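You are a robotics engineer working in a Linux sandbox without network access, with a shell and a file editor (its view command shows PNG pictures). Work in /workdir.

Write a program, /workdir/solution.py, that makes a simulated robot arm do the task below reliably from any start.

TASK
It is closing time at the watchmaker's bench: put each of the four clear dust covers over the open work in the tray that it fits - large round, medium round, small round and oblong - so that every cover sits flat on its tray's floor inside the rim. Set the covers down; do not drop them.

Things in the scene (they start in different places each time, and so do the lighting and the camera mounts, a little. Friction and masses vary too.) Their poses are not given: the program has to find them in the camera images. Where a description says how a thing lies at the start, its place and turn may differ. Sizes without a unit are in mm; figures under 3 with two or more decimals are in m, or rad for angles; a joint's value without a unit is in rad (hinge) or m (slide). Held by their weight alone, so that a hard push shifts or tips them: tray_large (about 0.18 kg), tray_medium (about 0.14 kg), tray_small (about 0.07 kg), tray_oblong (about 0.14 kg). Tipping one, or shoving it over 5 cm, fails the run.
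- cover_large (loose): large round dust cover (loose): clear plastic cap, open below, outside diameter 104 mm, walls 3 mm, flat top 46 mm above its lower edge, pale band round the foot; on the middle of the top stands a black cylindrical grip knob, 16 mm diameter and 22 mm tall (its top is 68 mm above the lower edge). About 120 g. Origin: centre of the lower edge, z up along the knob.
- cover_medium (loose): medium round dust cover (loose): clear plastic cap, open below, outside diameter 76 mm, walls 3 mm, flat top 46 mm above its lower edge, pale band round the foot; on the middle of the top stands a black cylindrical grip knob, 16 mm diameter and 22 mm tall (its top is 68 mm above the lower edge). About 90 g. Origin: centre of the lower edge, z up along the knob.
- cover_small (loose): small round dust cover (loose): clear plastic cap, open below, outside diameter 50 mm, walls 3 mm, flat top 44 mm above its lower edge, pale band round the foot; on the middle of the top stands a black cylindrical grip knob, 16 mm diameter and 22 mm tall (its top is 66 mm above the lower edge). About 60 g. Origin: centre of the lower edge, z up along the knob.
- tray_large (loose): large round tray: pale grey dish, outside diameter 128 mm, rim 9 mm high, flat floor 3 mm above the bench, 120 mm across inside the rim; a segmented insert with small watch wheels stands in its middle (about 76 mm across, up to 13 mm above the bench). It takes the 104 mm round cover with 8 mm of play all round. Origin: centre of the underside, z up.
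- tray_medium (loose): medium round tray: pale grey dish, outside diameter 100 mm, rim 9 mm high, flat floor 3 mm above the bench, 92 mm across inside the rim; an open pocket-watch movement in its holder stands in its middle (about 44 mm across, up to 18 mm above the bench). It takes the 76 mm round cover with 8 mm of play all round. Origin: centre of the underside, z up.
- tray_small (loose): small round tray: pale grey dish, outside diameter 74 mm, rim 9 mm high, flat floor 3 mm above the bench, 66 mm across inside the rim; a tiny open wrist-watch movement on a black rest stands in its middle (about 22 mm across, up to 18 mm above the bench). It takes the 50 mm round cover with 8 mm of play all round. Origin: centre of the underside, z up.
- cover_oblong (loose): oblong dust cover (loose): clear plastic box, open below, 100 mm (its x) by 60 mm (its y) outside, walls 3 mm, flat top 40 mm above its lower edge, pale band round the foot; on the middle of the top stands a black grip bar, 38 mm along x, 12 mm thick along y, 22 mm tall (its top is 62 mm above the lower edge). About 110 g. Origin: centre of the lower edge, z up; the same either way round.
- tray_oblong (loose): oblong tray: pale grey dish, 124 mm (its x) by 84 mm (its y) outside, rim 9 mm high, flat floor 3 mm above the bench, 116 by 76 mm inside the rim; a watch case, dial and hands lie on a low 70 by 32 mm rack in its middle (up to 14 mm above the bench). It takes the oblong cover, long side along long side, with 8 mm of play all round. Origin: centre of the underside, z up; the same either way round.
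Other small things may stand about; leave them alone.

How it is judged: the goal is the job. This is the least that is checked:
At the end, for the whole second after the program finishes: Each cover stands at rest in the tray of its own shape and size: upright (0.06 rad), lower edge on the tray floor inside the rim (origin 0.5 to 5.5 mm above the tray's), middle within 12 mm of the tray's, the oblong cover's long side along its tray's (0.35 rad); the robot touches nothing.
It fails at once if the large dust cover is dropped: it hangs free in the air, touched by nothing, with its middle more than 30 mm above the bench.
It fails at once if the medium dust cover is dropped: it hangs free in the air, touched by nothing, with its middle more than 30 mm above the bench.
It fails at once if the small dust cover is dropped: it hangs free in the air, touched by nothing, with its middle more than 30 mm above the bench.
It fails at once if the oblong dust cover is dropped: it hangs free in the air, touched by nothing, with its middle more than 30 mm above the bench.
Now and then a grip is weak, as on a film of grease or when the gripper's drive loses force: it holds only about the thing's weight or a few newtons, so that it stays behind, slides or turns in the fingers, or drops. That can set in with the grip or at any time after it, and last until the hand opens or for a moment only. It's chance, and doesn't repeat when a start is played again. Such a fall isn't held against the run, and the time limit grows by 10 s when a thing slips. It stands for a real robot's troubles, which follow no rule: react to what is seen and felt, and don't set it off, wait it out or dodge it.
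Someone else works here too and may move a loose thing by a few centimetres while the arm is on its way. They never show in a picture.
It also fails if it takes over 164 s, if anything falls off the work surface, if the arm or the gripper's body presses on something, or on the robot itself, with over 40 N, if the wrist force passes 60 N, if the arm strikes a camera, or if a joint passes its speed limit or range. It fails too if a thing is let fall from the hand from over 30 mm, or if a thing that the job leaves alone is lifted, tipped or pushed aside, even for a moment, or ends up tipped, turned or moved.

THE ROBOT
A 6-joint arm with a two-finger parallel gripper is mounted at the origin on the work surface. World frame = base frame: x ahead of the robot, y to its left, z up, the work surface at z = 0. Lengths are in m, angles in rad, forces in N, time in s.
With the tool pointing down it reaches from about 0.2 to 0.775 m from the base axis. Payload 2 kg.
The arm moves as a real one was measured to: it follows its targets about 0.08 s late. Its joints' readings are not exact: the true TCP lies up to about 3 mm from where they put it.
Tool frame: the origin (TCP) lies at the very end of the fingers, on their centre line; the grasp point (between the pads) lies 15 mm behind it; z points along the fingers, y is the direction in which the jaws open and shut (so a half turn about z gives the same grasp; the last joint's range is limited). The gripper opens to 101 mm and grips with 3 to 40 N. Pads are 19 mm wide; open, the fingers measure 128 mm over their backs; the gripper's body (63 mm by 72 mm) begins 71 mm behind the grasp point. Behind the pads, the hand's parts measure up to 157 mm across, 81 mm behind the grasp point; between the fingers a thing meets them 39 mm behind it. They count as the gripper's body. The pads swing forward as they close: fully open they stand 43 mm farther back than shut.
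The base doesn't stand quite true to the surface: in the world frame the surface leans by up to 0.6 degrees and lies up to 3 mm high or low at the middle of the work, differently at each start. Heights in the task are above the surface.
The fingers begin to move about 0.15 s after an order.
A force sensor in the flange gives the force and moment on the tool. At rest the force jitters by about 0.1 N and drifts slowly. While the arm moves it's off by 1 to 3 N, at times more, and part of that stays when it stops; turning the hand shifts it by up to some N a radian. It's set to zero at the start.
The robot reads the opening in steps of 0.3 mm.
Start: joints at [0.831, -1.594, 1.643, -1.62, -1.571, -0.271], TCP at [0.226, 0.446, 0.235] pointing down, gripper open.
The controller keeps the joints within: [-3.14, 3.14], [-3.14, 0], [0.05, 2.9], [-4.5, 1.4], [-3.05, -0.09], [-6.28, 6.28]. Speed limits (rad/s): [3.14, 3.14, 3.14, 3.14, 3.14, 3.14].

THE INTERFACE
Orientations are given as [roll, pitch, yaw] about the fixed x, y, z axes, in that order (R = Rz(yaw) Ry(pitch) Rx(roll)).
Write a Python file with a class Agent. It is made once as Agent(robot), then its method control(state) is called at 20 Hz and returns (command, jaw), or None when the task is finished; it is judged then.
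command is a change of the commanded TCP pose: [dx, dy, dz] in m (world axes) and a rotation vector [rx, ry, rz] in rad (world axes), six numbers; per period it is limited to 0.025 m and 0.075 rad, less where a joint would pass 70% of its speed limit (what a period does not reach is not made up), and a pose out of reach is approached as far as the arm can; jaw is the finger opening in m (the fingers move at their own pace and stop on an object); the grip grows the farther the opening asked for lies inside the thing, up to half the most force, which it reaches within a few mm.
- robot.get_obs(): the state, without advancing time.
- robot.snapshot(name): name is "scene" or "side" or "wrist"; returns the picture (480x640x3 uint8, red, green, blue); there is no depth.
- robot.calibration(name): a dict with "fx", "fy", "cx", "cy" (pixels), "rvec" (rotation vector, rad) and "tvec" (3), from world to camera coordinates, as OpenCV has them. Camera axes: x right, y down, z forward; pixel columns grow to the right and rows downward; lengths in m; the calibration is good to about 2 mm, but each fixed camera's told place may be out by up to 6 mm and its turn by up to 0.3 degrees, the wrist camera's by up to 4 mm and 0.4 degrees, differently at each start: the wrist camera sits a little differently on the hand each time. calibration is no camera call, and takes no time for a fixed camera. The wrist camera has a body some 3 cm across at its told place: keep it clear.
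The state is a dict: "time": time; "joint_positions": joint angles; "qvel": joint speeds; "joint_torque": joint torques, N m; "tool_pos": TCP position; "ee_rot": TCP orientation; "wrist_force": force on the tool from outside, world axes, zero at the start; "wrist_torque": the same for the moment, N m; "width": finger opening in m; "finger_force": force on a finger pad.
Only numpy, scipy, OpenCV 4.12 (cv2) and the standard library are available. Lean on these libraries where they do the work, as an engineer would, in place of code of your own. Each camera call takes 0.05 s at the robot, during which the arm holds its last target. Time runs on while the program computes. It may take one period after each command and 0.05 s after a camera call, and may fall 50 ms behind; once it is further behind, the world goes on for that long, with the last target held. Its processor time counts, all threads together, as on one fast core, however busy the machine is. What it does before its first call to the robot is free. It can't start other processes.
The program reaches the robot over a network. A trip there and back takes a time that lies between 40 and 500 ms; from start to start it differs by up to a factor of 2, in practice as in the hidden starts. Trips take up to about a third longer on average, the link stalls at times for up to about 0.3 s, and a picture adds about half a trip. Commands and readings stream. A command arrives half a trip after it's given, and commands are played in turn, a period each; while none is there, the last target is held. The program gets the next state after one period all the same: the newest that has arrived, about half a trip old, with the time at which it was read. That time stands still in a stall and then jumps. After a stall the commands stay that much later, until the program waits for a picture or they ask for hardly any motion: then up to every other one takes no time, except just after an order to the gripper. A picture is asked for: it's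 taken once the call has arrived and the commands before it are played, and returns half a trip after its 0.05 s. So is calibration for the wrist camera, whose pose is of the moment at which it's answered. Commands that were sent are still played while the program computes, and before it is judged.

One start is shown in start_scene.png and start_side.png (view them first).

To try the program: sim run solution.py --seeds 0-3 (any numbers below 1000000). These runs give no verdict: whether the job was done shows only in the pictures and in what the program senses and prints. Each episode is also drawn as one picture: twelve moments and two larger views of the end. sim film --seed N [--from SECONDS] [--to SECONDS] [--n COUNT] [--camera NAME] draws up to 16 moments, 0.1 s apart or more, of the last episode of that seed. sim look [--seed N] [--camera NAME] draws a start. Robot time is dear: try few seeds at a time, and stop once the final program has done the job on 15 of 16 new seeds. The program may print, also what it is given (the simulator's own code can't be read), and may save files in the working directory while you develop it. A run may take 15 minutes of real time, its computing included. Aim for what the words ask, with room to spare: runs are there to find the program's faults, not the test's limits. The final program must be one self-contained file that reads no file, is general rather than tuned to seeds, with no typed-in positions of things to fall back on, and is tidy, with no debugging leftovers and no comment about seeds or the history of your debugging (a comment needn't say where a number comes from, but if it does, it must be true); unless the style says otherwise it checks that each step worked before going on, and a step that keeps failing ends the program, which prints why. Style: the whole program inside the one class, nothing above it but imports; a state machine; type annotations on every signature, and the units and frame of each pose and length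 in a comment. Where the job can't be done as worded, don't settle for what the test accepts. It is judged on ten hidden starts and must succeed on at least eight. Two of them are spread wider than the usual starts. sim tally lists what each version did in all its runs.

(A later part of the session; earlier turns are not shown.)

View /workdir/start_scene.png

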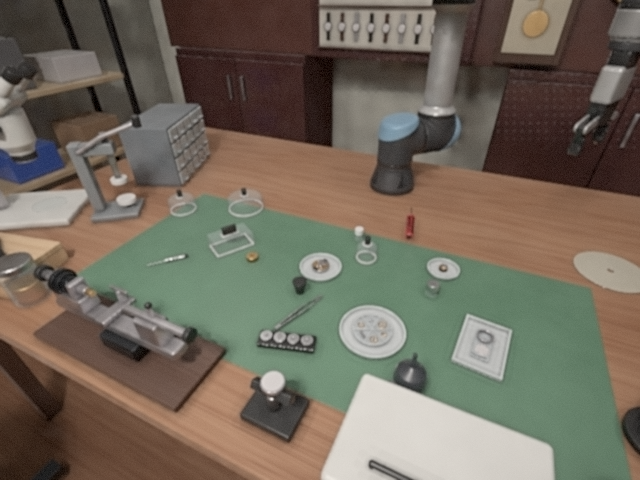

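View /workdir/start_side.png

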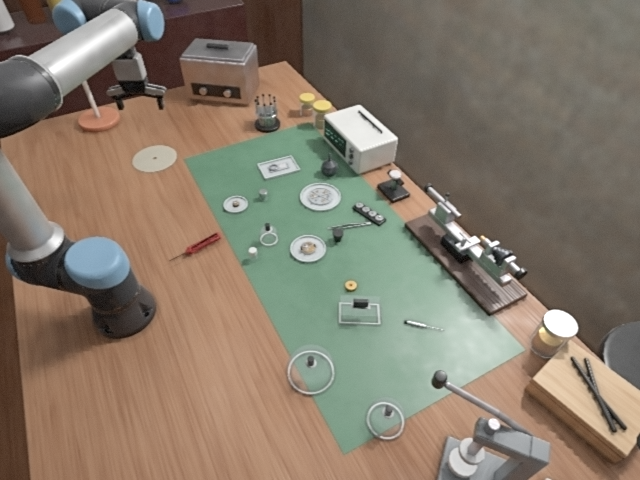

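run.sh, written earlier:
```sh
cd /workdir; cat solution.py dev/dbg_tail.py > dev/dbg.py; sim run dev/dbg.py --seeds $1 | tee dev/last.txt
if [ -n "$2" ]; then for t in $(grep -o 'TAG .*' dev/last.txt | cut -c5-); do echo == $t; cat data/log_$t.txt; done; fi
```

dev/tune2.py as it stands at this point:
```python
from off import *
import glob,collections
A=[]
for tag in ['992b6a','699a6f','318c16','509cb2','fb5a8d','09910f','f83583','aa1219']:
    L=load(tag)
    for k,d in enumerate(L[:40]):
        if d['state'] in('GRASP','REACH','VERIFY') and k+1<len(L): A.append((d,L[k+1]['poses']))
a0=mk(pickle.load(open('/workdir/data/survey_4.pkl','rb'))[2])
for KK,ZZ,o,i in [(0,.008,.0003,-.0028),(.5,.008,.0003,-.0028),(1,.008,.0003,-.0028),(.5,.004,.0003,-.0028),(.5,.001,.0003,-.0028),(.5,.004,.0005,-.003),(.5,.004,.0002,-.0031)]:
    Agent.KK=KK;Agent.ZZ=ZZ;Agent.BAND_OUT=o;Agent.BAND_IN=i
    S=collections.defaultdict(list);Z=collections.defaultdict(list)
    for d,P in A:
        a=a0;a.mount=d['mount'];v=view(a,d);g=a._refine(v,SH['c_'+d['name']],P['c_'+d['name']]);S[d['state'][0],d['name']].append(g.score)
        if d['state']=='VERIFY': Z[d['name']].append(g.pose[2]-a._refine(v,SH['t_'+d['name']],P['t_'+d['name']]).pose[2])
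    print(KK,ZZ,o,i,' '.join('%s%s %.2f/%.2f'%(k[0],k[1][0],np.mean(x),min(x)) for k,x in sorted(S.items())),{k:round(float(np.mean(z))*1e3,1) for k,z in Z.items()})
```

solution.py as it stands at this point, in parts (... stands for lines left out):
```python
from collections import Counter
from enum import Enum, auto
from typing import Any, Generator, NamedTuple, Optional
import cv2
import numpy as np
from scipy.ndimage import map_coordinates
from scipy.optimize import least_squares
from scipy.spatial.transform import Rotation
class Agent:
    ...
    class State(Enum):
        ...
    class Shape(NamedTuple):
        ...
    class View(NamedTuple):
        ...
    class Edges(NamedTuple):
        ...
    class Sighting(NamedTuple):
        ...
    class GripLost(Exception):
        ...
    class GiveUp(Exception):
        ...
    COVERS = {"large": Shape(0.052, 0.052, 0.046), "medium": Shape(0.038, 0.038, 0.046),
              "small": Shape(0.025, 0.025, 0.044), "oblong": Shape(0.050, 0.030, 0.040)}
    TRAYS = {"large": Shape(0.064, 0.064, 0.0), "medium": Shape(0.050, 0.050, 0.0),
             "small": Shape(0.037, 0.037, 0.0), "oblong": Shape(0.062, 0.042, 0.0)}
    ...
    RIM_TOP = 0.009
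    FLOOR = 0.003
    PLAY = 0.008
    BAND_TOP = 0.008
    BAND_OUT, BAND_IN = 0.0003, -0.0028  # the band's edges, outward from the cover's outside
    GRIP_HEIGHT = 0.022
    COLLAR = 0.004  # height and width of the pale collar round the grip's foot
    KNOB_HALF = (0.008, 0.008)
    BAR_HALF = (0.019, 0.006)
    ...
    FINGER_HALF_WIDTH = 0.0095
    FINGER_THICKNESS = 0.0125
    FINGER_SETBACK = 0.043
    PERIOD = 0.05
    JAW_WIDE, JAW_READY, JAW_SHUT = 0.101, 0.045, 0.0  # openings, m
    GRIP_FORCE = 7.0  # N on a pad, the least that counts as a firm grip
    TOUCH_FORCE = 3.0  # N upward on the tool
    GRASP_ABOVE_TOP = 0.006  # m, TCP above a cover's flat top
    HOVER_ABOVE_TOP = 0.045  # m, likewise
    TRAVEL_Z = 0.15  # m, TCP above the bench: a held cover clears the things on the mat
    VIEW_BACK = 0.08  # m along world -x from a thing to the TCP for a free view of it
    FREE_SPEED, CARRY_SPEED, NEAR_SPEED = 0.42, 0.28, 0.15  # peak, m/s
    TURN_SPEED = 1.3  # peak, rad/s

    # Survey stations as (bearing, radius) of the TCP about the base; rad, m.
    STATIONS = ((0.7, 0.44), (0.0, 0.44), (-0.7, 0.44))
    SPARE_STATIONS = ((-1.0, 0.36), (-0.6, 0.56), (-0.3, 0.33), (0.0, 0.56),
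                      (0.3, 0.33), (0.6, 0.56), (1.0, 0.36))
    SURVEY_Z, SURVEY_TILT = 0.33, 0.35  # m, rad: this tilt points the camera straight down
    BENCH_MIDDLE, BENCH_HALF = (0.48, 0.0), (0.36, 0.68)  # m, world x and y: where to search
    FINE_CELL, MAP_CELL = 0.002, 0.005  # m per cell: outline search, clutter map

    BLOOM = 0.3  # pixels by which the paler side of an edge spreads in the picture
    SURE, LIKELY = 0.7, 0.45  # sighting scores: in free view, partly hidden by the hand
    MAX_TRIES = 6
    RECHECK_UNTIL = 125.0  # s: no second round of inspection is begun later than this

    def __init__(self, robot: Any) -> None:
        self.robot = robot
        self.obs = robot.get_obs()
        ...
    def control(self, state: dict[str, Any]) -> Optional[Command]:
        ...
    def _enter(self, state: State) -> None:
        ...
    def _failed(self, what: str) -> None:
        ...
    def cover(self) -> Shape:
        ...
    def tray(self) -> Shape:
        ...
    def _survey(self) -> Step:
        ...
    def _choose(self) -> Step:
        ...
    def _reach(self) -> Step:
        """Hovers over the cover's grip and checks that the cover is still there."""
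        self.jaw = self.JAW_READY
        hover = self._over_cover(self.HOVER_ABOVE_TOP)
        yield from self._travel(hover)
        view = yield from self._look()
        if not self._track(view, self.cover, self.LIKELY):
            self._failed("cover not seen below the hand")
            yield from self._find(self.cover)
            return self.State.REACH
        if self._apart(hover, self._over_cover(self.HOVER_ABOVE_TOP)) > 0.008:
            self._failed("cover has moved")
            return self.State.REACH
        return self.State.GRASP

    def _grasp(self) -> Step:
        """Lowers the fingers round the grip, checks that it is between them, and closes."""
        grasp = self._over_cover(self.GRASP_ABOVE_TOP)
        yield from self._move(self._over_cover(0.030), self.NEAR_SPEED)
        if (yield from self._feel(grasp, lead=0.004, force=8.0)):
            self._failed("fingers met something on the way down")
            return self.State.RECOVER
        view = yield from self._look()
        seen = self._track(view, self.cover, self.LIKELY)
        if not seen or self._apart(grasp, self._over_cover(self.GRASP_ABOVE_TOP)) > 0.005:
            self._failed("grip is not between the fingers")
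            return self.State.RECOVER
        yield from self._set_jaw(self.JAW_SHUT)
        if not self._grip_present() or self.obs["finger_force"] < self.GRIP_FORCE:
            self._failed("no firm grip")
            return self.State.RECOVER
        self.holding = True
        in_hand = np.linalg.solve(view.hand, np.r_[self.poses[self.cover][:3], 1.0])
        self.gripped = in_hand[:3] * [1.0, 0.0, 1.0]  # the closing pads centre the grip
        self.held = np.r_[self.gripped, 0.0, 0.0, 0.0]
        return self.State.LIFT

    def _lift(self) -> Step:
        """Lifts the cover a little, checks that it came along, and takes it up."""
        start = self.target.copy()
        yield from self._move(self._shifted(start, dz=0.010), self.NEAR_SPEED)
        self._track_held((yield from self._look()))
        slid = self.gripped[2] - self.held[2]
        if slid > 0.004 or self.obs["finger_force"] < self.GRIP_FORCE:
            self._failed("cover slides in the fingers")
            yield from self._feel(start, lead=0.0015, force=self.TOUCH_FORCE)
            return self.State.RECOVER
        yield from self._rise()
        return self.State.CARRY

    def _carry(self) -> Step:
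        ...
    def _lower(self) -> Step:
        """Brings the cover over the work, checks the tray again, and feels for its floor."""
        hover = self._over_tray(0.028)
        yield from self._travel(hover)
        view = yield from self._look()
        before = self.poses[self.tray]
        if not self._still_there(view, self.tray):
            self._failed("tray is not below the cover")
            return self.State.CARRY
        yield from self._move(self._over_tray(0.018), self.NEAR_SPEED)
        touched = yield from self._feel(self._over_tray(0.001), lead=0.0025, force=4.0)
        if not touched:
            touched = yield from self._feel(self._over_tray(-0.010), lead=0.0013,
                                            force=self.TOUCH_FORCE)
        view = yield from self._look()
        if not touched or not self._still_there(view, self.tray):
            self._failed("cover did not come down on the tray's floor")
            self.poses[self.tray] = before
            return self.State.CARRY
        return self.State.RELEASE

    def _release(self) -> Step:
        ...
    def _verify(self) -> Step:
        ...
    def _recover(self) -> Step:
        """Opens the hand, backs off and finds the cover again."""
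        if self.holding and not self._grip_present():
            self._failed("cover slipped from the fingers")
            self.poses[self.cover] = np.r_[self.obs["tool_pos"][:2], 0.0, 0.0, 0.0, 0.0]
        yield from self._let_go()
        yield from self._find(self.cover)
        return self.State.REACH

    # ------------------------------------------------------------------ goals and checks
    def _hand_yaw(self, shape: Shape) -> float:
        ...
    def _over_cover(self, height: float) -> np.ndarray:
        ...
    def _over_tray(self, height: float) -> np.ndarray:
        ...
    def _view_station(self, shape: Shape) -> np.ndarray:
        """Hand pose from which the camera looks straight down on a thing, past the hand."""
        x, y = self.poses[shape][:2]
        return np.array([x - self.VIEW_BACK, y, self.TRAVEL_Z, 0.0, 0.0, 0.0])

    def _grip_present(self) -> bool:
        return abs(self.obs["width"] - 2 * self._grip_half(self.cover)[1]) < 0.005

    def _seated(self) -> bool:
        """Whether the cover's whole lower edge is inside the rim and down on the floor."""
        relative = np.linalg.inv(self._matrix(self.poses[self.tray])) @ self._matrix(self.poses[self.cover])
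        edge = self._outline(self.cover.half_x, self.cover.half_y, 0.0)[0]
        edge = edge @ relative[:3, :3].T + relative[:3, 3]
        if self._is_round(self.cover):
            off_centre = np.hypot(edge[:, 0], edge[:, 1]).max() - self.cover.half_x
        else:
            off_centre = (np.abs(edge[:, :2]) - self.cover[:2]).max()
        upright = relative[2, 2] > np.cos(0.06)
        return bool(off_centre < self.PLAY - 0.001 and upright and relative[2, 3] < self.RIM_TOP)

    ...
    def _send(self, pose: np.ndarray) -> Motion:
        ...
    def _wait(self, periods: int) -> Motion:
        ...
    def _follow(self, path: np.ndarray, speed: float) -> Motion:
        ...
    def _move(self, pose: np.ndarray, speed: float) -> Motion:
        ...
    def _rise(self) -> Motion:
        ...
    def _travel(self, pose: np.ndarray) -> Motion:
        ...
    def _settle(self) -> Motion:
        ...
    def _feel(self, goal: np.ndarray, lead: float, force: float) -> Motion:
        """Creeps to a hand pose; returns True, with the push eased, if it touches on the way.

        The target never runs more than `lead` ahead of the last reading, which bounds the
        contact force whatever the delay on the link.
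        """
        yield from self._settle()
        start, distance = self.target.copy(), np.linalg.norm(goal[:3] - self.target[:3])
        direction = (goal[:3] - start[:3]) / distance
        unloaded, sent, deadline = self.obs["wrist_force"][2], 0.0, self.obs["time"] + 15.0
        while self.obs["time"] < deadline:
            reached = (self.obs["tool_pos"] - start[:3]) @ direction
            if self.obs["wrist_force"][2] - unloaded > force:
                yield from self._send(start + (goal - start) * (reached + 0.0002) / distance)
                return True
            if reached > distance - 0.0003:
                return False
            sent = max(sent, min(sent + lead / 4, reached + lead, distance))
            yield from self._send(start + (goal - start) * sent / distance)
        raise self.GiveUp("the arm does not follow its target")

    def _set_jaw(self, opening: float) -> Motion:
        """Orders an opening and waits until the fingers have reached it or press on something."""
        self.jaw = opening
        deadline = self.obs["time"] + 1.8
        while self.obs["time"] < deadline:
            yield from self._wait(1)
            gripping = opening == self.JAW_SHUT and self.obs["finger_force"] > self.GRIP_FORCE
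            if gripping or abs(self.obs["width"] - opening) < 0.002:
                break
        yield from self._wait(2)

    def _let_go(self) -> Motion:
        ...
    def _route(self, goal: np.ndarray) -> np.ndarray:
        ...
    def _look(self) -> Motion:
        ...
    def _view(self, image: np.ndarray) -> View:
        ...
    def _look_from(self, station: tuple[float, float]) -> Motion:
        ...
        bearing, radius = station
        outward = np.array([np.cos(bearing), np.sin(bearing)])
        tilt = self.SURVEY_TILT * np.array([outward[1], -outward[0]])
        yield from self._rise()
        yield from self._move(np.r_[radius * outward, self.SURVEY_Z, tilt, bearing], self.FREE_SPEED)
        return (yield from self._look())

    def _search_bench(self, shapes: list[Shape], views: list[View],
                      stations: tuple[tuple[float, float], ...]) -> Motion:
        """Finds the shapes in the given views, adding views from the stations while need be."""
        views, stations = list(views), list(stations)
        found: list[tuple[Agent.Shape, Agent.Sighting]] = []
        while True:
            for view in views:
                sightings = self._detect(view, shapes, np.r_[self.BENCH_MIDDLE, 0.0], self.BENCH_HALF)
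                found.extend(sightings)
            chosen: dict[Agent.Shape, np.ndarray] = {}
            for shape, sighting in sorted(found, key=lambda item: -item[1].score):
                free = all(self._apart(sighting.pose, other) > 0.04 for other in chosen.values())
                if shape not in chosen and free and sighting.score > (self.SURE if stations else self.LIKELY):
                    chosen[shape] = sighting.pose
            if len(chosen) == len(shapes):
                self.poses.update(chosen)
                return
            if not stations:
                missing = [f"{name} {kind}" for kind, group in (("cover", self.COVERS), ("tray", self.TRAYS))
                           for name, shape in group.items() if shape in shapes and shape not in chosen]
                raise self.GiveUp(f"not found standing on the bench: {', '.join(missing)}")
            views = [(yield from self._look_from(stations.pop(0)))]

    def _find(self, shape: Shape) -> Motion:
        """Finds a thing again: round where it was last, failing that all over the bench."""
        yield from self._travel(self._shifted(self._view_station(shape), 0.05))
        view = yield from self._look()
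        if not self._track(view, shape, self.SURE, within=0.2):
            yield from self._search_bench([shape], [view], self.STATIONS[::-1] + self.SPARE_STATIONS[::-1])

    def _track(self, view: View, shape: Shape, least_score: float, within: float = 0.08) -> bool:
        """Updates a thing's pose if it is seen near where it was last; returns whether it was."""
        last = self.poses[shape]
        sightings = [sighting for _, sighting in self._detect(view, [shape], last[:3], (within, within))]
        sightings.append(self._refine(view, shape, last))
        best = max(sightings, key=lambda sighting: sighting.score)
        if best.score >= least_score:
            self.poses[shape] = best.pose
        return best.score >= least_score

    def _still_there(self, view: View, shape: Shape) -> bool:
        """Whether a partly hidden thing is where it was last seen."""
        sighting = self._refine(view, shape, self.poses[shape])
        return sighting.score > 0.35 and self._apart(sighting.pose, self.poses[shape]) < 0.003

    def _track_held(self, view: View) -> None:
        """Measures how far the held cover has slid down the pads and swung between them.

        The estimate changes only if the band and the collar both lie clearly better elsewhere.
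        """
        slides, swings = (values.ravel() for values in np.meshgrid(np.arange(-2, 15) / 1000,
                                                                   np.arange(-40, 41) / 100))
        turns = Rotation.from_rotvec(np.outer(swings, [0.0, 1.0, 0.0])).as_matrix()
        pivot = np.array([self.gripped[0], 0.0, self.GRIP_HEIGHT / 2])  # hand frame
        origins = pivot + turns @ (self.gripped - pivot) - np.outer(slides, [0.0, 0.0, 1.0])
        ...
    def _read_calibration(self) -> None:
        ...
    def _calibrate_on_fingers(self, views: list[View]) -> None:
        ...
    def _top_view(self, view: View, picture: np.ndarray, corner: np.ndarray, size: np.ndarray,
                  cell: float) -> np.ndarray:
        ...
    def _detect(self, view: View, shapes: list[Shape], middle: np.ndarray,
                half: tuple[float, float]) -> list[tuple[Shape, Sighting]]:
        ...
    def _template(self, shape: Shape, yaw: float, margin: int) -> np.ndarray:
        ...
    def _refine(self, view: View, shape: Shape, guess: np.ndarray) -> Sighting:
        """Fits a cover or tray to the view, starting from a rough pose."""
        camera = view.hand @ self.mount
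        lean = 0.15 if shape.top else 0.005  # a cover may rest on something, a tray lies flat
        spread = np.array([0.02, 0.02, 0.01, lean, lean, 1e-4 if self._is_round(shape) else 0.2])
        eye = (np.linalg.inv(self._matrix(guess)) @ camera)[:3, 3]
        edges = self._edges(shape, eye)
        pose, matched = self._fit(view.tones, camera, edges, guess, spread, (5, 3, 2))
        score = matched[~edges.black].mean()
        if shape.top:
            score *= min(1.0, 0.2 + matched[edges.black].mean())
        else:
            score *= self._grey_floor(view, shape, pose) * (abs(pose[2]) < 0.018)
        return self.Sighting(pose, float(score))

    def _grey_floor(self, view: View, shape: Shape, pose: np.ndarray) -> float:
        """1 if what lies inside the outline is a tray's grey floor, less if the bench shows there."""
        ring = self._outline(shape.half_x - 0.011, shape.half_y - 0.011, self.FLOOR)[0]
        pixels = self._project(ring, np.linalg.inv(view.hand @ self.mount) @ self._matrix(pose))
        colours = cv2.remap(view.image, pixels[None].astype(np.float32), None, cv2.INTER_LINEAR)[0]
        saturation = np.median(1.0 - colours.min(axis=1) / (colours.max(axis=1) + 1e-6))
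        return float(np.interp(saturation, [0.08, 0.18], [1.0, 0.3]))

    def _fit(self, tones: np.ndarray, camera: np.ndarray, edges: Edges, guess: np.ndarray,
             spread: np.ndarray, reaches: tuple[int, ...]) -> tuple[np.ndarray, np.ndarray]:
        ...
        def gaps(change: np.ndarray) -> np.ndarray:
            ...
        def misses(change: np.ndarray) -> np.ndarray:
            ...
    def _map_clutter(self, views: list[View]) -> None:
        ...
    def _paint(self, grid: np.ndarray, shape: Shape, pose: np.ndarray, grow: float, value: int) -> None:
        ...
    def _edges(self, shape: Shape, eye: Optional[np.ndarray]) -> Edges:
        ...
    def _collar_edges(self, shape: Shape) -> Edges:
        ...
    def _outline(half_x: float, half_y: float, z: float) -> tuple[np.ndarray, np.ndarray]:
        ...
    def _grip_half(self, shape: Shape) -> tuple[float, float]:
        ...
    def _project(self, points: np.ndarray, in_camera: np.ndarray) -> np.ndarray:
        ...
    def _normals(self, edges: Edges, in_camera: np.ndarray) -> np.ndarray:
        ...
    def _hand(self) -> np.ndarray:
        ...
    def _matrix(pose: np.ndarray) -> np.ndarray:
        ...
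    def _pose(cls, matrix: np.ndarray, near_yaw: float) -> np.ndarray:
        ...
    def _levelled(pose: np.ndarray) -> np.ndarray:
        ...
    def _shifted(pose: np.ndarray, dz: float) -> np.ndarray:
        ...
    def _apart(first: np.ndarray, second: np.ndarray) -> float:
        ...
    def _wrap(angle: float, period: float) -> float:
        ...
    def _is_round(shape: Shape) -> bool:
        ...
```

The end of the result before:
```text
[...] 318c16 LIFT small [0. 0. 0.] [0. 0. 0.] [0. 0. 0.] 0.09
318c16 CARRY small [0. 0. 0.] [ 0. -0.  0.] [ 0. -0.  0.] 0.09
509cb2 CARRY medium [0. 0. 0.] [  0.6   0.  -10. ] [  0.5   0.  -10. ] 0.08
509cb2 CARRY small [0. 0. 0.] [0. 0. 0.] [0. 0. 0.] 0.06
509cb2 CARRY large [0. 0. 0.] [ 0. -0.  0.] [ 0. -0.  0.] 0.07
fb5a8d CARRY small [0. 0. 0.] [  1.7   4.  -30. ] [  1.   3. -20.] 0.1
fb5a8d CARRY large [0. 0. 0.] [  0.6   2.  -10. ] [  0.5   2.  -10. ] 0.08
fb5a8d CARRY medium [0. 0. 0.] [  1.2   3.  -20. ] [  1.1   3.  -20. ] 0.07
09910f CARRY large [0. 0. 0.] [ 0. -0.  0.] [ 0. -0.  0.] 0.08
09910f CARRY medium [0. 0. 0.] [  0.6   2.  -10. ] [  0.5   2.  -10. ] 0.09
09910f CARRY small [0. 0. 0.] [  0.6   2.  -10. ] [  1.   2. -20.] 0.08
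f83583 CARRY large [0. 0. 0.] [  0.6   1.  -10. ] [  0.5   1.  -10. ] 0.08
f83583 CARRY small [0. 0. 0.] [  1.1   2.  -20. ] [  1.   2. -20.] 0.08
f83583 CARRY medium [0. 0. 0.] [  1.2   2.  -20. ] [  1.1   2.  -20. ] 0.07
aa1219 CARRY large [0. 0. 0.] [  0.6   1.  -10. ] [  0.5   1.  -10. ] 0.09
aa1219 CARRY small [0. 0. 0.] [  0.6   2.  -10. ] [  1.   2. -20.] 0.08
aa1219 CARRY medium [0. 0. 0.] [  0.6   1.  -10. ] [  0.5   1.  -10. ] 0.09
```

```bash
cd /workdir; python3 - <<'E'
s=open('solution.py').read()
def rep(a,b):
    global s
    assert a in s,a
    s=s.replace(a,b)
rep("""        before = self.poses[self.tray]
""","")
rep("""            self.poses[self.tray] = before
""","")
rep("""            touched = yield from self._feel(self._over_tray(-0.010), lead=0.0013,
                                            force=self.TOUCH_FORCE)
""","""            deepest = self._over_tray(-0.014 - max(0.0, self._slid()))  # a weak grip gives way first
            touched = yield from self._feel(deepest, lead=0.0013, force=self.TOUCH_FORCE)
""")
rep("""        slid = self.gripped[2] - self.held[2]
        if slid > 0.004 or""","""        if self._slid() > 0.0035 or""")
rep("""    def _seated(""",'''    def _slid(self) -> float:
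        """How far the cover has slid down the pads since they closed."""
        return self.gripped[2] - self.held[2]

    def _seated(''')
rep("lead=0.004, force=8.0","lead=0.003, force=8.0")
rep("self._over_cover(0.030)","self._over_cover(0.026)")
rep("""        yield from self._find(self.cover)
        return self.State.REACH

    # ---""","""        yield from self._find(self.cover)
        in_tray = self._apart(self.poses[self.cover], self.poses[self.tray]) < self.PLAY
        return self.State.VERIFY if in_tray else self.State.REACH

    # ---""")
rep("""        while self.obs["time"] < deadline:
            reached = (self.obs["tool_pos"] - start[:3]) @ direction
            if self.obs["wrist_force"][2] - unloaded > force:
                yield from self._send(start + (goal - start) * (reached + 0.0002) / distance)
                return True
            if reached > distance - 0.0003:
                return False
            sent = max(sent, min(sent + lead / 4, reached + lead, distance))
""","""        last_free = self.obs["time"]
        while self.obs["time"] < deadline:
            reached = (self.obs["tool_pos"] - start[:3]) @ direction
            if self.obs["wrist_force"][2] - unloaded < force:
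                if reached > distance - 0.0003:
                    return False
                last_free = self.obs["time"]
                sent = max(sent, min(sent + lead / 4, reached + lead, distance))
            elif self.obs["time"] - last_free > 0.18:  # too long for a blip of the sensor
                yield from self._send(start + (goal - start) * reached / distance)
                return True
""")
rep("""        x, y = self.poses[shape][:2]
        return np.array([x - self.VIEW_BACK, y, self.TRAVEL_Z, 0.0, 0.0, 0.0])
""","""        place = self.poses[shape][:2] - [self.VIEW_BACK, 0.0]
        place *= max(1.0, self.LEAST_RADIUS / np.linalg.norm(place))
        return np.r_[place, self.TRAVEL_Z, 0.0, 0.0, 0.0]
""")
rep("    FREE_SPEED, CARRY","    LEAST_RADIUS = 0.23  # m from the base axis to the TCP\n    FREE_SPEED, CARRY")
rep("sighting.score > 0.35 and","sighting.score > self.LIKELY and")
rep("SURE, LIKELY = 0.7, 0.45","SURE, LIKELY = 0.65, 0.45")
a=s.index("    def _search_bench");b=s.index("    def _still_there")
s=s[:a]+'''    def _search_bench(self, shapes: list[Shape], views: list[View],
                      stations: tuple[tuple[float, float], ...]) -> Motion:
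        """Finds the shapes in the given views, adding views from the stations while need be."""
        stations_left = list(stations)
        found: list[tuple[Agent.Shape, Agent.Sighting]] = []
        while True:
            for view in views:
                found += self._detect(view, shapes, np.r_[self.BENCH_MIDDLE, 0.0], self.BENCH_HALF)
            least_score = self.SURE if stations_left else self.LIKELY
            chosen: dict[Agent.Shape, np.ndarray] = {}
            for shape, sighting in sorted(found, key=lambda item: -item[1].score):
                free = all(self._apart(sighting.pose, other) > 0.04 for other in chosen.values())
                if free and shape not in chosen and sighting.score > least_score:
                    chosen[shape] = sighting.pose
            if len(chosen) == len(shapes):
                self.poses.update(chosen)
                return
            if not stations_left:
                missing = [f"{name} {'cover' if shape.top else 'tray'}"
                           for name, shape in (*self.COVERS.items(), *self.TRAYS.items())
                           if shape in shapes and shape not in chosen]
                raise self.GiveUp(f"not found standing on the bench: {', '.join(missing)}")
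            views = [(yield from self._look_from(stations_left.pop(0)))]

    def _find(self, shape: Shape) -> Motion:
        """Finds a thing again: round where it was last, failing that all over the bench."""
        for dx, dy, least_score in ((0.0, 0.0, self.SURE), (0.08, 0.0, self.SURE), (0.0, 0.08, self.LIKELY)):
            towards_middle = -np.sign(self.poses[shape][1])
            yield from self._travel(self._view_station(shape) + [dx, dy * towards_middle, 0.05, 0, 0, 0])
            view = yield from self._look()
            if self._track(view, shape, least_score, within=0.2):
                return
        yield from self._search_bench([shape], [view], self.STATIONS[::-1] + self.SPARE_STATIONS[::-1])

    def _track(self, view: View, shape: Shape, least_score: float, within: float = 0.08) -> bool:
        """Updates a thing's pose if it is seen near where it was last; returns whether it was."""
        last, window = self.poses[shape], (within, within)
        sightings = [sighting for _, sighting in self._detect(view, [shape], last[:3], window)]
        sightings.append(self._refine(view, shape, last))
        if shape.top and max(sighting.score for sighting in sightings) < self.SURE:
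            raised = self._detect(view, [shape], np.r_[last[:2], 0.010], window)
            sightings += [sighting for _, sighting in raised]
            for rough in sorted(sightings, key=lambda sighting: -sighting.score)[:3]:
                sightings.append(self._refine_leaning(view, shape, rough.pose))
        best = max(sightings, key=lambda sighting: sighting.score)
        if best.score >= least_score:
            self.poses[shape] = best.pose
        return best.score >= least_score

'''+s[b:]
rep('''    def _grey_floor''','''    def _refine_leaning(self, view: View, shape: Shape, rough: np.ndarray) -> Sighting:
        """Fits a cover that may rest on something: tries the leans that put its grip on black."""
        steps = np.arange(-10, 11) * 0.04
        tilts = np.array([(x, y, 0.0) for x in steps for y in steps if np.hypot(x, y) <= 0.4])
        turns = Rotation.from_rotvec(tilts).as_matrix()
        band = (self._matrix(rough) @ [0.0, 0.0, self.BAND_TOP, 1.0])[:3]
        origins = band - self.BAND_TOP * turns[:, :, 2]
        grips = origins + (shape.top + 0.7 * self.GRIP_HEIGHT) * turns[:, :, 2]
        pixels = self._project(grips, np.linalg.inv(view.hand @ self.mount)).astype(np.float32)
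        brightness = cv2.remap(cv2.blur(view.tones[..., 1], (11, 11)), pixels[None], None,
                               cv2.INTER_LINEAR, borderValue=255)[0]
        return max((self._refine(view, shape, np.r_[origins[index], tilts[index, :2], rough[5]])
                    for index in np.argsort(brightness)[:8]), key=lambda sighting: sighting.score)

    def _grey_floor''')
rep("""            score *= self._grey_floor(view, shape, pose) * (abs(pose[2]) < 0.018)
""","""            others = (self.poses[tray] for tray in self.TRAYS.values() if tray != shape and tray in self.poses)
            possible = abs(pose[2]) < 0.018 and all(self._apart(pose, other) > 0.03 for other in others)
            score *= self._grey_floor(view, shape, pose) * possible
""")
open('solution.py','w').write(s)
E
python3 - <<'E'
import pickle,cv2,numpy as np
S=pickle.load(open('/workdir/data/survey_4.pkl','rb'))
a=cv2.resize(S[0]['im'][90:230,20:160,::-1],None,fx=6,fy=6,interpolation=cv2.INTER_CUBIC);b=cv2.resize(S[1]['im'][340:480,410:550,::-1],None,fx=6,fy=6,interpolation=cv2.INTER_CUBIC)
cv2.imwrite('/workdir/a.png',np.hstack([a,b]))
E
```

View /workdir/a.png

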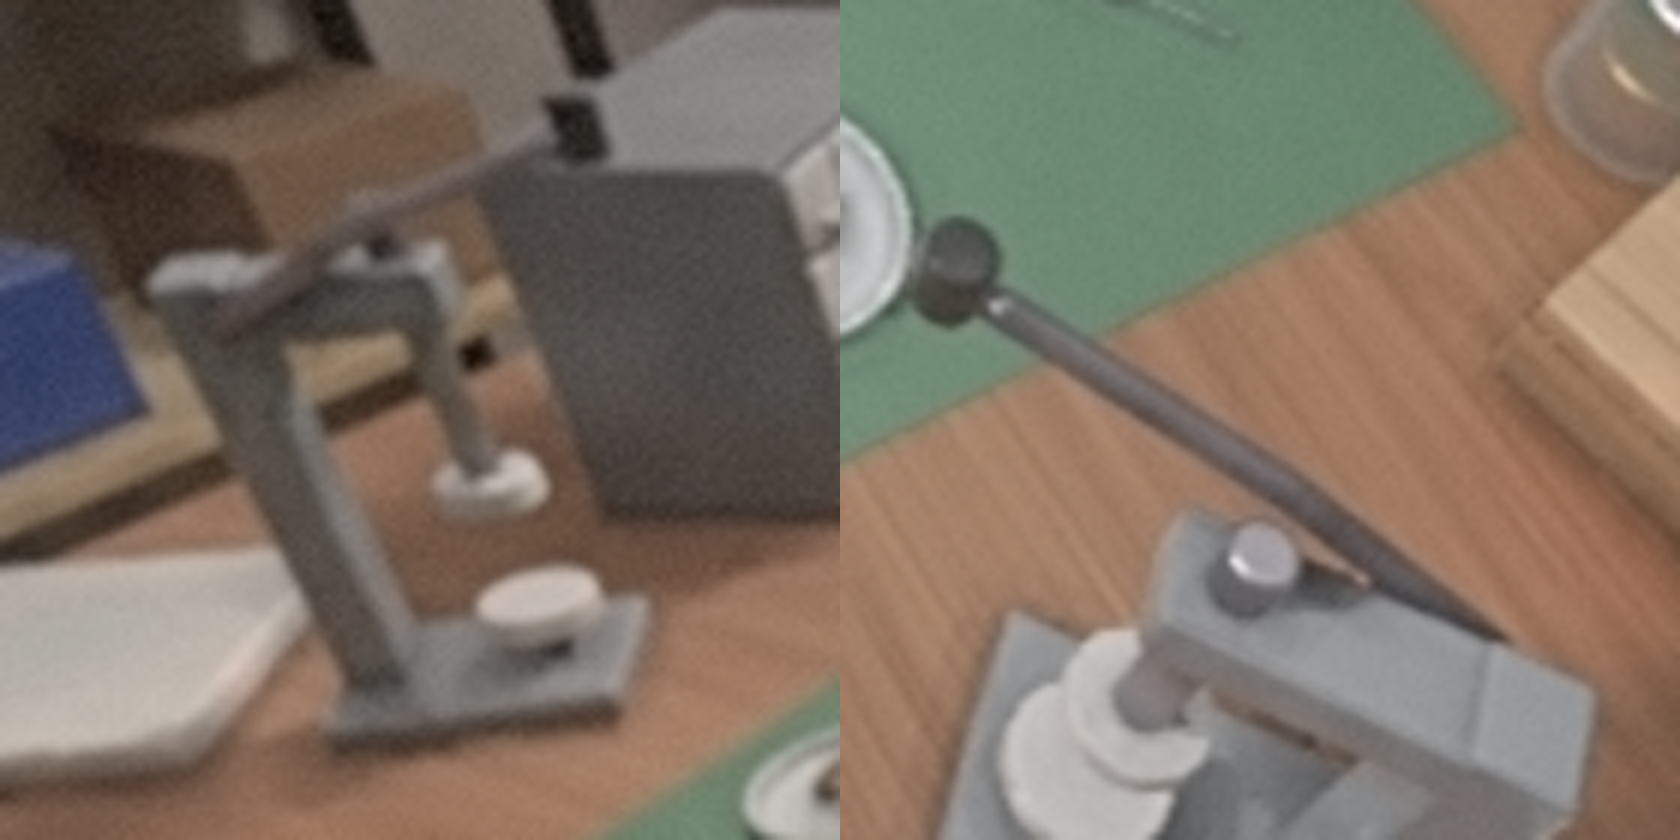

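```bash
cd /workdir; python3 - <<'E'
import pickle,cv2,numpy as np
S=pickle.load(open('/workdir/data/survey_4.pkl','rb'))
def ray(d,u,v):
    c=d['c'];Rm=cv2.Rodrigues(c['rvec'])[0];r=Rm.T@np.array([(u-c['cx'])/c['fx'],(v-c['cy'])/c['fy'],1]);return -Rm.T@c['tvec'],r/np.linalg.norm(r)
for A,B in [((115.3,111.2),(428.7,384.5)),((80.5,124),(480,432))]:
    (p,r),(q,s)=ray(S[0],*A),ray(S[1],*B);t=np.linalg.lstsq(np.c_[r,-s],q-p,rcond=None)[0];print(p+t[0]*r,q+t[1]*s)
E
cat > dev/sum.sh <<'E'
cd /workdir; for t in $(grep -o 'TAG .*' dev/last.txt | cut -c5-); do echo == $t; grep -E 'SEATED|touch|!!|  ff|False' data/log_$t.txt; done
E
bash dev/run.sh 11; bash dev/sum.sh
```

```text
[ 0.45833559 -0.58675118  0.27413943] [ 0.45599023 -0.5848472   0.27367521]
[ 0.50149159 -0.6770506   0.24344219] [ 0.49847159 -0.67479607  0.24235759]
seed 11: ran (106.55 s, 2.87 s of it while the program computed)
  peaks (forces smoothed over 0.04 s; joint_speed as a share of its limit): {'wrist_N': 12.14, 'joint_speed': 0.37}
  printed:
    TAG dd9151
    All four covers were seen seated in their trays.
seed 11 drawn, picture: /workdir/pics/film_15_11.png
1 run
== dd9151
  27.8   touch at -1.2
  31.7   SEATED True [ 0.2 -1.4 -0.2 -9.7 -3.4  2.5]
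  51.8   touch at 0.1
  55.5   SEATED True [ -0.4  -1.7   1.  -10.7  -2.1   0. ]
  72.9   touch at -1.3
  76.6   SEATED True [ -0.1  -1.8  -1.4 -10.3  -2.2  -0. ]
  95.1   touch at -0.4
  98.7   SEATED True [-0.1 -1.9  0.8 -9.9 -3.5  0. ]
 100.8   SEATED True [ 0.1 -1.4 -0.2 -9.8 -2.9  1.5]
 102.9   SEATED True [-0.  -1.8 -1.7 -9.7 -2.1 -0. ]
 105.1   SEATED True [-0.4 -1.7  0.9 -9.9 -1.4  0. ]
```

```bash
cd /workdir; sim film --seed 11 --from 45 --to 55 --n 6 --camera scene; grep -A12 'CARRY large' data/log_dd9151.txt; sim look --seed 11 --camera side
```

```text
picture: /workdir/pics/part_0_11.png
  41.3 CARRY large ff 17.4
  45.9   held [  0.5  -0.  -51.7   0.    0.    0. ] -> [  0.5  -0.  -51.7   0.    0.    0. ]
  45.9   track t_large True [ 458.  -544.9   -2.3   -0.     0.    -0. ] d [2.1 0.7 0.6] 0.97
  45.9 LOWER large ff 17.5
  48.2   still True 0.72
  51.8   touch at 0.1
  52.2   still True 0.82
  52.2 RELEASE large ff 17.7
  53.5 VERIFY large ff 0.0
  55.5   track t_large True [ 458.  -544.8   -2.2    0.1   -0.    -0. ] d [-0.   0.1  0.1] 1.00
  55.5   track c_large True [ 457.6 -546.5   -1.2  -10.6   -2.1    0. ] d [-0.5 -1.4 -2.2] 0.99
  55.5   SEATED True [ -0.4  -1.7   1.  -10.7  -2.1   0. ]
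  55.5 CHOOSE large ff 0.0
picture: /workdir/pics/look_14.png
```

View /workdir/pics/part_0_11.png

View /workdir/pics/look_14.png

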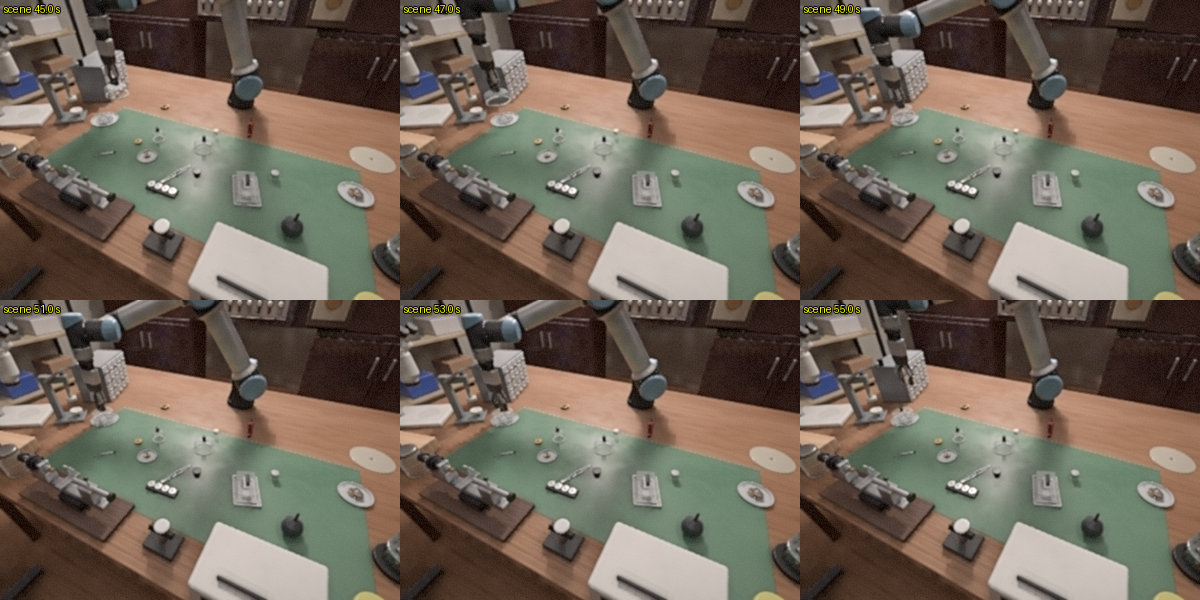

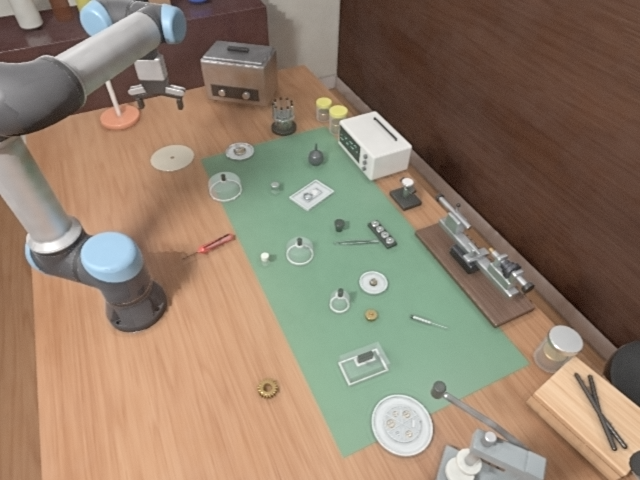

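```bash
cd /workdir; cat > dev/inject.py <<'E'

_B2 = Agent
class Agent(_B2):
    OFF = {'large': (0.0, 0.030), 'medium': (-0.030, 0.0), 'small': (0.014, -0.014), 'oblong': (0.02, 0.02)}
    done = set()
    def _over_tray(s, h):
        p = super()._over_tray(h)
        if s.name not in s.done: p[:2] += s.OFF[s.name]
        return p
    def _still_there(s, v, sh): return super()._still_there(v, sh) or s.name not in s.done
    def _release(s):
        s.done.add(s.name)
        return (yield from super()._release())
E
cat solution.py dev/dbg_tail.py dev/inject.py > dev/inj.py; sim run dev/inj.py --seeds 15 | tee dev/last.txt; cat data/log_$(grep -o 'TAG .*' dev/last.txt | cut -c5-).txt
```

```text
seed 15: stopped at 184.01 s: out of time (184.01 s, 4.14 s of it while the program computed)
  peaks (forces smoothed over 0.04 s; joint_speed as a share of its limit): {'wrist_N': 27.24, 'joint_speed': 0.35}
  printed:
    TAG b513ad
    16.4 s, large: cover slides in the fingers
    42.1 s, large: cover is not seated
    81.1 s, small: cover is not seated
    121.3 s, medium: cover is not seated
    162.4 s, oblong: cover is not seated
    168.6 s, oblong: grip is not between the fingers
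seed 15 drawn, picture: /workdir/pics/film_16_15.png
1 run
   5.5 mount [ 0.1 -3.6 -4.2]
   5.5    t_large [427.8 198.6  -6.3   0.3   0.1   0. ]
   5.5    t_medium [475.7 345.3  -6.5   0.2   0.2   0. ]
   5.5    t_small [634.7 200.3  -7.3   0.5   0.4   0. ]
   5.5    c_medium [485.2 -91.8  -9.2  14.5   3.8  -0. ]
   5.5    c_small [468.9  16.9 -10.2   7.6   4.2  -0. ]
   5.5    c_large [ 392.9 -252.4   -9.8    8.2    4.8    0. ]
   5.5    t_oblong [ 511.9 -483.9  -14.1    2.1   -0.1  256. ]
   5.5    c_oblong [ 612.  -126.8   -9.2    7.5   12.7  307.6]
   5.5 CHOOSE large ff 0.0
   5.5 REACH large ff 0.0
  11.2   track c_large True [ 392.5 -254.6   -7.7    7.7    0.6    0. ] d [-0.4 -2.2  2.2] 0.94
  11.2 GRASP large ff 0.0
  14.7   track c_large True [ 392.8 -254.6   -7.4    7.8   -0.3   -0. ] d [ 0.4 -0.1  0.3] 0.81
  15.3 LIFT large ff 17.1
  15.4   ff 8.7 w 0.015336 [ 392.6 -255.1   44.5]
  15.4   ff 3.2 w 0.01562 [ 392.5 -255.    44.4]
  16.4   held [  0.3   0.  -51.7   0.    0.    0. ] -> [  0.3   0.  -60.7   0.    0.    0. ]
  16.4 !! cover slides in the fingers
  18.7 RECOVER large ff 2.5
  21.9   track c_large True [ 391.6 -254.5   -9.5    8.4    4.2    0. ] d [-1.2  0.2 -2.2] 1.00
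  21.9 REACH large ff 0.0
  24.1   track c_large True [ 392.5 -254.4   -7.6    7.8    0.2   -0. ] d [0.9 0.  1.9] 0.96
  24.1 GRASP large ff 0.0
  27.5   track c_large True [ 392.8 -254.5   -7.4    7.4   -0.4   -0. ] d [ 0.3 -0.   0.3] 0.81
  28.1 LIFT large ff 17.1
  29.2   held [  0.3   0.  -51.7   0.    0.    0. ] -> [  0.3   0.  -51.7   0.    0.    0. ]
  30.3 CARRY large ff 17.4
  33.0   held [  0.3   0.  -51.7   0.    0.    0. ] -> [  0.3   0.  -51.7   0.    0.    0. ]
  33.0   track t_large True [428.3 200.4  -4.5   0.    0.   -0. ] d [0.5 1.8 1.8] 0.91
  33.0 LOWER large ff 17.4
  35.6   still True 0.80
  38.2   touch at 6.5
  38.9   still True 0.78
  38.9 RELEASE large ff 17.9
  40.2 VERIFY large ff 0.0
  42.1   track t_large True [428.3 200.3  -4.1   0.    0.    0. ] d [ 0.  -0.1  0.3] 0.85
  42.1   track c_large True [428.2 230.7   3.1  23.6   1.7  -0. ] d [-0.5  0.2 -2.5] 1.00
  42.1   SEATED False [-0.1 30.4  7.2 23.5  1.7 -0. ]
  42.1 !! cover is not seated
  42.1 REACH large ff 0.0
  44.3   track c_large True [428.5 230.9   5.1  26.6  -1.8  -0. ] d [0.2 0.1 2. ] 0.91
  44.3 GRASP large ff 0.0
  47.8   track c_large True [428.8 230.9   5.4  28.   -1.4  -0. ] d [ 0.3 -0.   0.3] 0.78
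  48.4 LIFT large ff 17.2
  49.4   held [  0.4   0.  -51.7   0.    0.    0. ] -> [  0.4   0.  -51.7   0.    0.    0. ]
  50.5 CARRY large ff 17.4
  52.0   held [  0.4   0.  -51.7   0.    0.    0. ] -> [  0.4   0.  -51.7   0.    0.    0. ]
  52.0   track t_large True [428.3 200.3  -4.2  -0.   -0.    0. ] d [ 0.   0.  -0.1] 0.91
  52.0 LOWER large ff 17.4
  54.3   still True 0.69
  58.0   touch at 0.4
  58.7   still True 0.82
  58.7 RELEASE large ff 17.6
  59.9 VERIFY large ff 0.0
  61.8   track t_large True [428.2 200.4  -4.2   0.   -0.   -0. ] d [-0.1  0.  -0. ] 0.94
  61.8   track c_large True [427.7 200.7  -2.8   9.3   3.5   0. ] d [-0.8  0.4 -2.3] 1.00
  61.8   SEATED True [-0.5  0.4  1.4  9.3  3.5  0. ]
  61.8 CHOOSE large ff 0.0
  61.8 REACH small ff 0.0
  64.3   track c_small True [469.7  15.9  -6.8   7.3  -5.6  -0. ] d [ 0.8 -1.   3.4] 0.78
  64.3 GRASP small ff 0.0
  67.7   track c_small True [470.   15.9  -6.8   7.  -10.5  -0. ] d [ 0.3 -0.1 -0. ] 0.75
  68.4 LIFT small ff 17.1
  69.4   held [  0.6   0.  -50.    0.    0.    0. ] -> [  0.6   0.  -50.    0.    0.    0. ]
  70.5 CARRY small ff 17.3
  70.8   ff 3.9 w 0.01562 [470.7  18.3 150. ]
  70.9   ff 23.3 w 0.0142 [472.3  21.8 150. ]
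  72.3   held [  0.6   0.  -50.    0.    0.    0. ] -> [  1.2   0.  -51.    0.  -10.    0. ]
  72.3   track t_small True [633.7 202.8  -2.8   0.    0.   -0. ] d [-1.   2.5  4.5] 1.00
  72.3 LOWER small ff 22.8
  74.9   still True 0.69
  77.2   touch at 8.3
  77.9   still True 0.60
  77.9 RELEASE small ff 23.4
  79.2 VERIFY small ff 0.0
  81.1   track t_small True [633.7 202.8  -3.1  -0.   -0.    0. ] d [-0.  -0.  -0.3] 0.89
  81.1   track c_small True [645.8 189.7   2.9  31.   22.   -0. ] d [-2.2  0.8 -6.1] 0.90
  81.1   SEATED False [ 12.1 -13.1   6.   31.   22.   -0. ]
  81.1 !! cover is not seated
  81.1 REACH small ff 0.0
  83.4   track c_small True [646.1 190.    5.4  31.7  11.    0. ] d [0.2 0.3 2.5] 0.77
  83.4 GRASP small ff 0.0
  86.7   track c_small True [646.3 190.    6.   30.3  14.5  -0. ] d [0.2 0.  0.6] 0.72
  87.4 LIFT small ff 17.2
  88.5   held [ -0.3   0.  -49.3   0.    0.    0. ] -> [ -0.3   0.  -49.3   0.    0.    0. ]
  89.5 CARRY small ff 17.3
  91.0   held [ -0.3   0.  -49.3   0.    0.    0. ] -> [ -0.3   0.  -49.3   0.    0.    0. ]
  91.0   track t_small True [633.7 202.8  -2.9  -0.   -0.    0. ] d [ 0.  -0.   0.2] 1.00
  91.0 LOWER small ff 17.3
  93.4   still True 0.72
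  97.3   touch at -0.2
  97.7   still True 0.75
  97.7 RELEASE small ff 17.3
  98.9 VERIFY small ff 0.0
 100.8   track t_small True [633.7 202.8  -3.   -0.   -0.    0. ] d [-0.  -0.  -0.1] 1.00
 100.8   track c_small True [633.8 203.3  -3.8   9.6   3.6   0. ] d [-0.1  0.5 -4. ] 0.94
 100.8   SEATED True [ 0.1  0.6 -0.9  9.6  3.6  0. ]
 100.8 CHOOSE small ff 0.0
 100.8 REACH medium ff 0.0
 103.5   track c_medium True [486.3 -92.1  -6.7   7.9  -1.7   0. ] d [ 1.1 -0.3  2.6] 0.94
 103.5 GRASP medium ff 0.0
 107.0   track c_medium True [486.6 -92.1  -6.3   7.7  -2.6   0. ] d [0.3 0.  0.4] 0.83
 107.7 LIFT medium ff 17.2
 108.7   held [  0.4   0.  -51.6   0.    0.    0. ] -> [  0.4   0.  -51.6   0.    0.    0. ]
 109.8 CARRY medium ff 17.4
 112.8   held [  0.4   0.  -51.6   0.    0.    0. ] -> [  0.4   0.  -51.6   0.    0.    0. ]
 112.8   track t_medium True [475.5 346.2  -2.9   0.1  -0.    0. ] d [-0.2  0.9  3.6] 1.00
 112.8 LOWER medium ff 17.4
 114.9   still True 0.90
 117.3   touch at 6.5
 118.1   still True 0.81
 118.1 RELEASE medium ff 17.7
 119.3 VERIFY medium ff 0.0
 121.3   track t_medium True [475.5 346.1  -2.8   0.    0.   -0. ] d [-0.  -0.   0.1] 0.91
 121.3   track c_medium True [448.5 346.5   4.7   5.6 -60.3   0. ] d [ 2.8  0.2 -2.5] 0.96
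 121.3   SEATED False [-27.    0.3   7.5   5.5 -60.3   0. ]
 121.3 !! cover is not seated
 121.3 REACH medium ff 0.0
 123.2   track c_medium True [449.  346.5   6.2   5.9 -63.4   0. ] d [0.5 0.1 1.5] 0.89
 123.2 GRASP medium ff 0.0
 126.6   track c_medium True [449.3 346.5   6.8   7.6 -63.7  -0. ] d [ 0.3 -0.   0.5] 0.79
 127.3 LIFT medium ff 17.4
 128.3   held [  0.3  -0.  -51.5   0.    0.    0. ] -> [  0.3  -0.  -51.5   0.    0.    0. ]
 129.3 CARRY medium ff 17.4
 130.5   held [  0.3  -0.  -51.5   0.    0.    0. ] -> [  0.3  -0.  -51.5   0.    0.    0. ]
 130.5   track t_medium True [475.5 346.2  -2.9   0.1   0.   -0. ] d [-0.   0.  -0.1] 1.00
 130.5 LOWER medium ff 17.4
 132.8   still True 0.75
 136.6   touch at 0.6
 137.3   still True 0.85
 137.3 RELEASE medium ff 17.6
 138.5 VERIFY medium ff 0.0
 140.4   track t_medium True [475.5 346.2  -2.9   0.    0.    0. ] d [-0.  0.  0.] 1.00
 140.4   track c_medium True [475.1 346.4  -2.5  10.    2.6  -0. ] d [-0.6  0.1 -3.4] 1.00
 140.4   SEATED True [-0.4  0.2  0.4  9.9  2.6 -0. ]
 140.4 CHOOSE medium ff 0.0
 140.4 REACH oblong ff 0.0
 143.6   track c_oblong True [ 613.1 -127.3   -6.4    9.1    1.8  308.2] d [ 1.1 -0.4  2.8] 0.90
 143.6 GRASP oblong ff 0.0
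 147.4   track c_oblong True [ 613.  -127.5   -7.2    7.5    3.5  313.1] d [-0.2 -0.2 -0.8] 0.67
 148.2 LIFT oblong ff 18.6
 149.2   held [ -0.2   0.  -46.8   0.    0.    0. ] -> [ -0.2   0.  -46.8   0.    0.    0. ]
 150.4 CARRY oblong ff 18.3
 153.3   held [ -0.2   0.  -46.8   0.    0.    0. ] -> [ -0.2   0.  -46.8   0.    0.    0. ]
 153.3   track t_oblong True [ 510.7 -483.9   -7.7    0.3    0.2  256.3] d [-1.1  0.   6.4] 0.91
 153.3 LOWER oblong ff 18.3
 155.8   still True 0.76
 158.5   touch at 3.7
 159.2   still True 0.55
 159.2 RELEASE oblong ff 18.8
 160.4 VERIFY oblong ff 0.0
 162.4   track t_oblong True [ 511.1 -484.7   -8.     0.7    0.8  252.9] d [ 0.3 -0.8 -0.3] 0.93
 162.4   track c_oblong True [ 531.1 -463.5   -1.  -205.6   38.   257.9] d [ 0.1  0.7 -0.4] 0.71
 162.4   SEATED False [  20.    21.2    7.1 -206.3   37.2    5.1]
 162.4 !! cover is not seated
 162.4 REACH oblong ff 0.0
 165.1   track c_oblong True [ 530.5 -464.7   -0.5 -254.3   32.7  253.2] d [-0.6 -1.2  0.4] 0.68
 165.1 GRASP oblong ff 0.0
 168.6   track c_oblong True [ 532.  -463.5    1.1  -78.    56.2  251.5] d [1.5 1.2 1.7] 0.55
 168.6 !! grip is not between the fingers
 168.6 RECOVER oblong ff 0.0
 171.8   track c_oblong True [ 530.4 -463.2   -2.8 -167.8   49.2  253.8] d [-1.6  0.2 -3.9] 0.71
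 171.8 REACH oblong ff 0.0
 174.5   track c_oblong True [ 530.8 -463.9   -0.1 -147.7   52.1  248. ] d [ 0.5 -0.7  2.6] 0.79
 174.5 GRASP oblong ff 0.0
 177.8   track c_oblong True [ 530.8 -464.3   -0.6 -147.7   49.6  254.1] d [-0.1 -0.4 -0.4] 0.82
 178.5 LIFT oblong ff 20.2
 179.6   held [ -0.1  -0.  -46.5   0.    0.    0. ] -> [ -0.1  -0.  -46.5   0.    0.    0. ]
 180.7 CARRY oblong ff 19.9
 182.2   held [ -0.1  -0.  -46.5   0.    0.    0. ] -> [ -0.1  -0.  -46.5   0.    0.    0. ]
 182.2   track t_oblong True [ 511.1 -484.6   -7.9    0.3    0.2  252.4] d [0.  0.1 0.1] 0.91
 182.2 LOWER oblong ff 19.9
```

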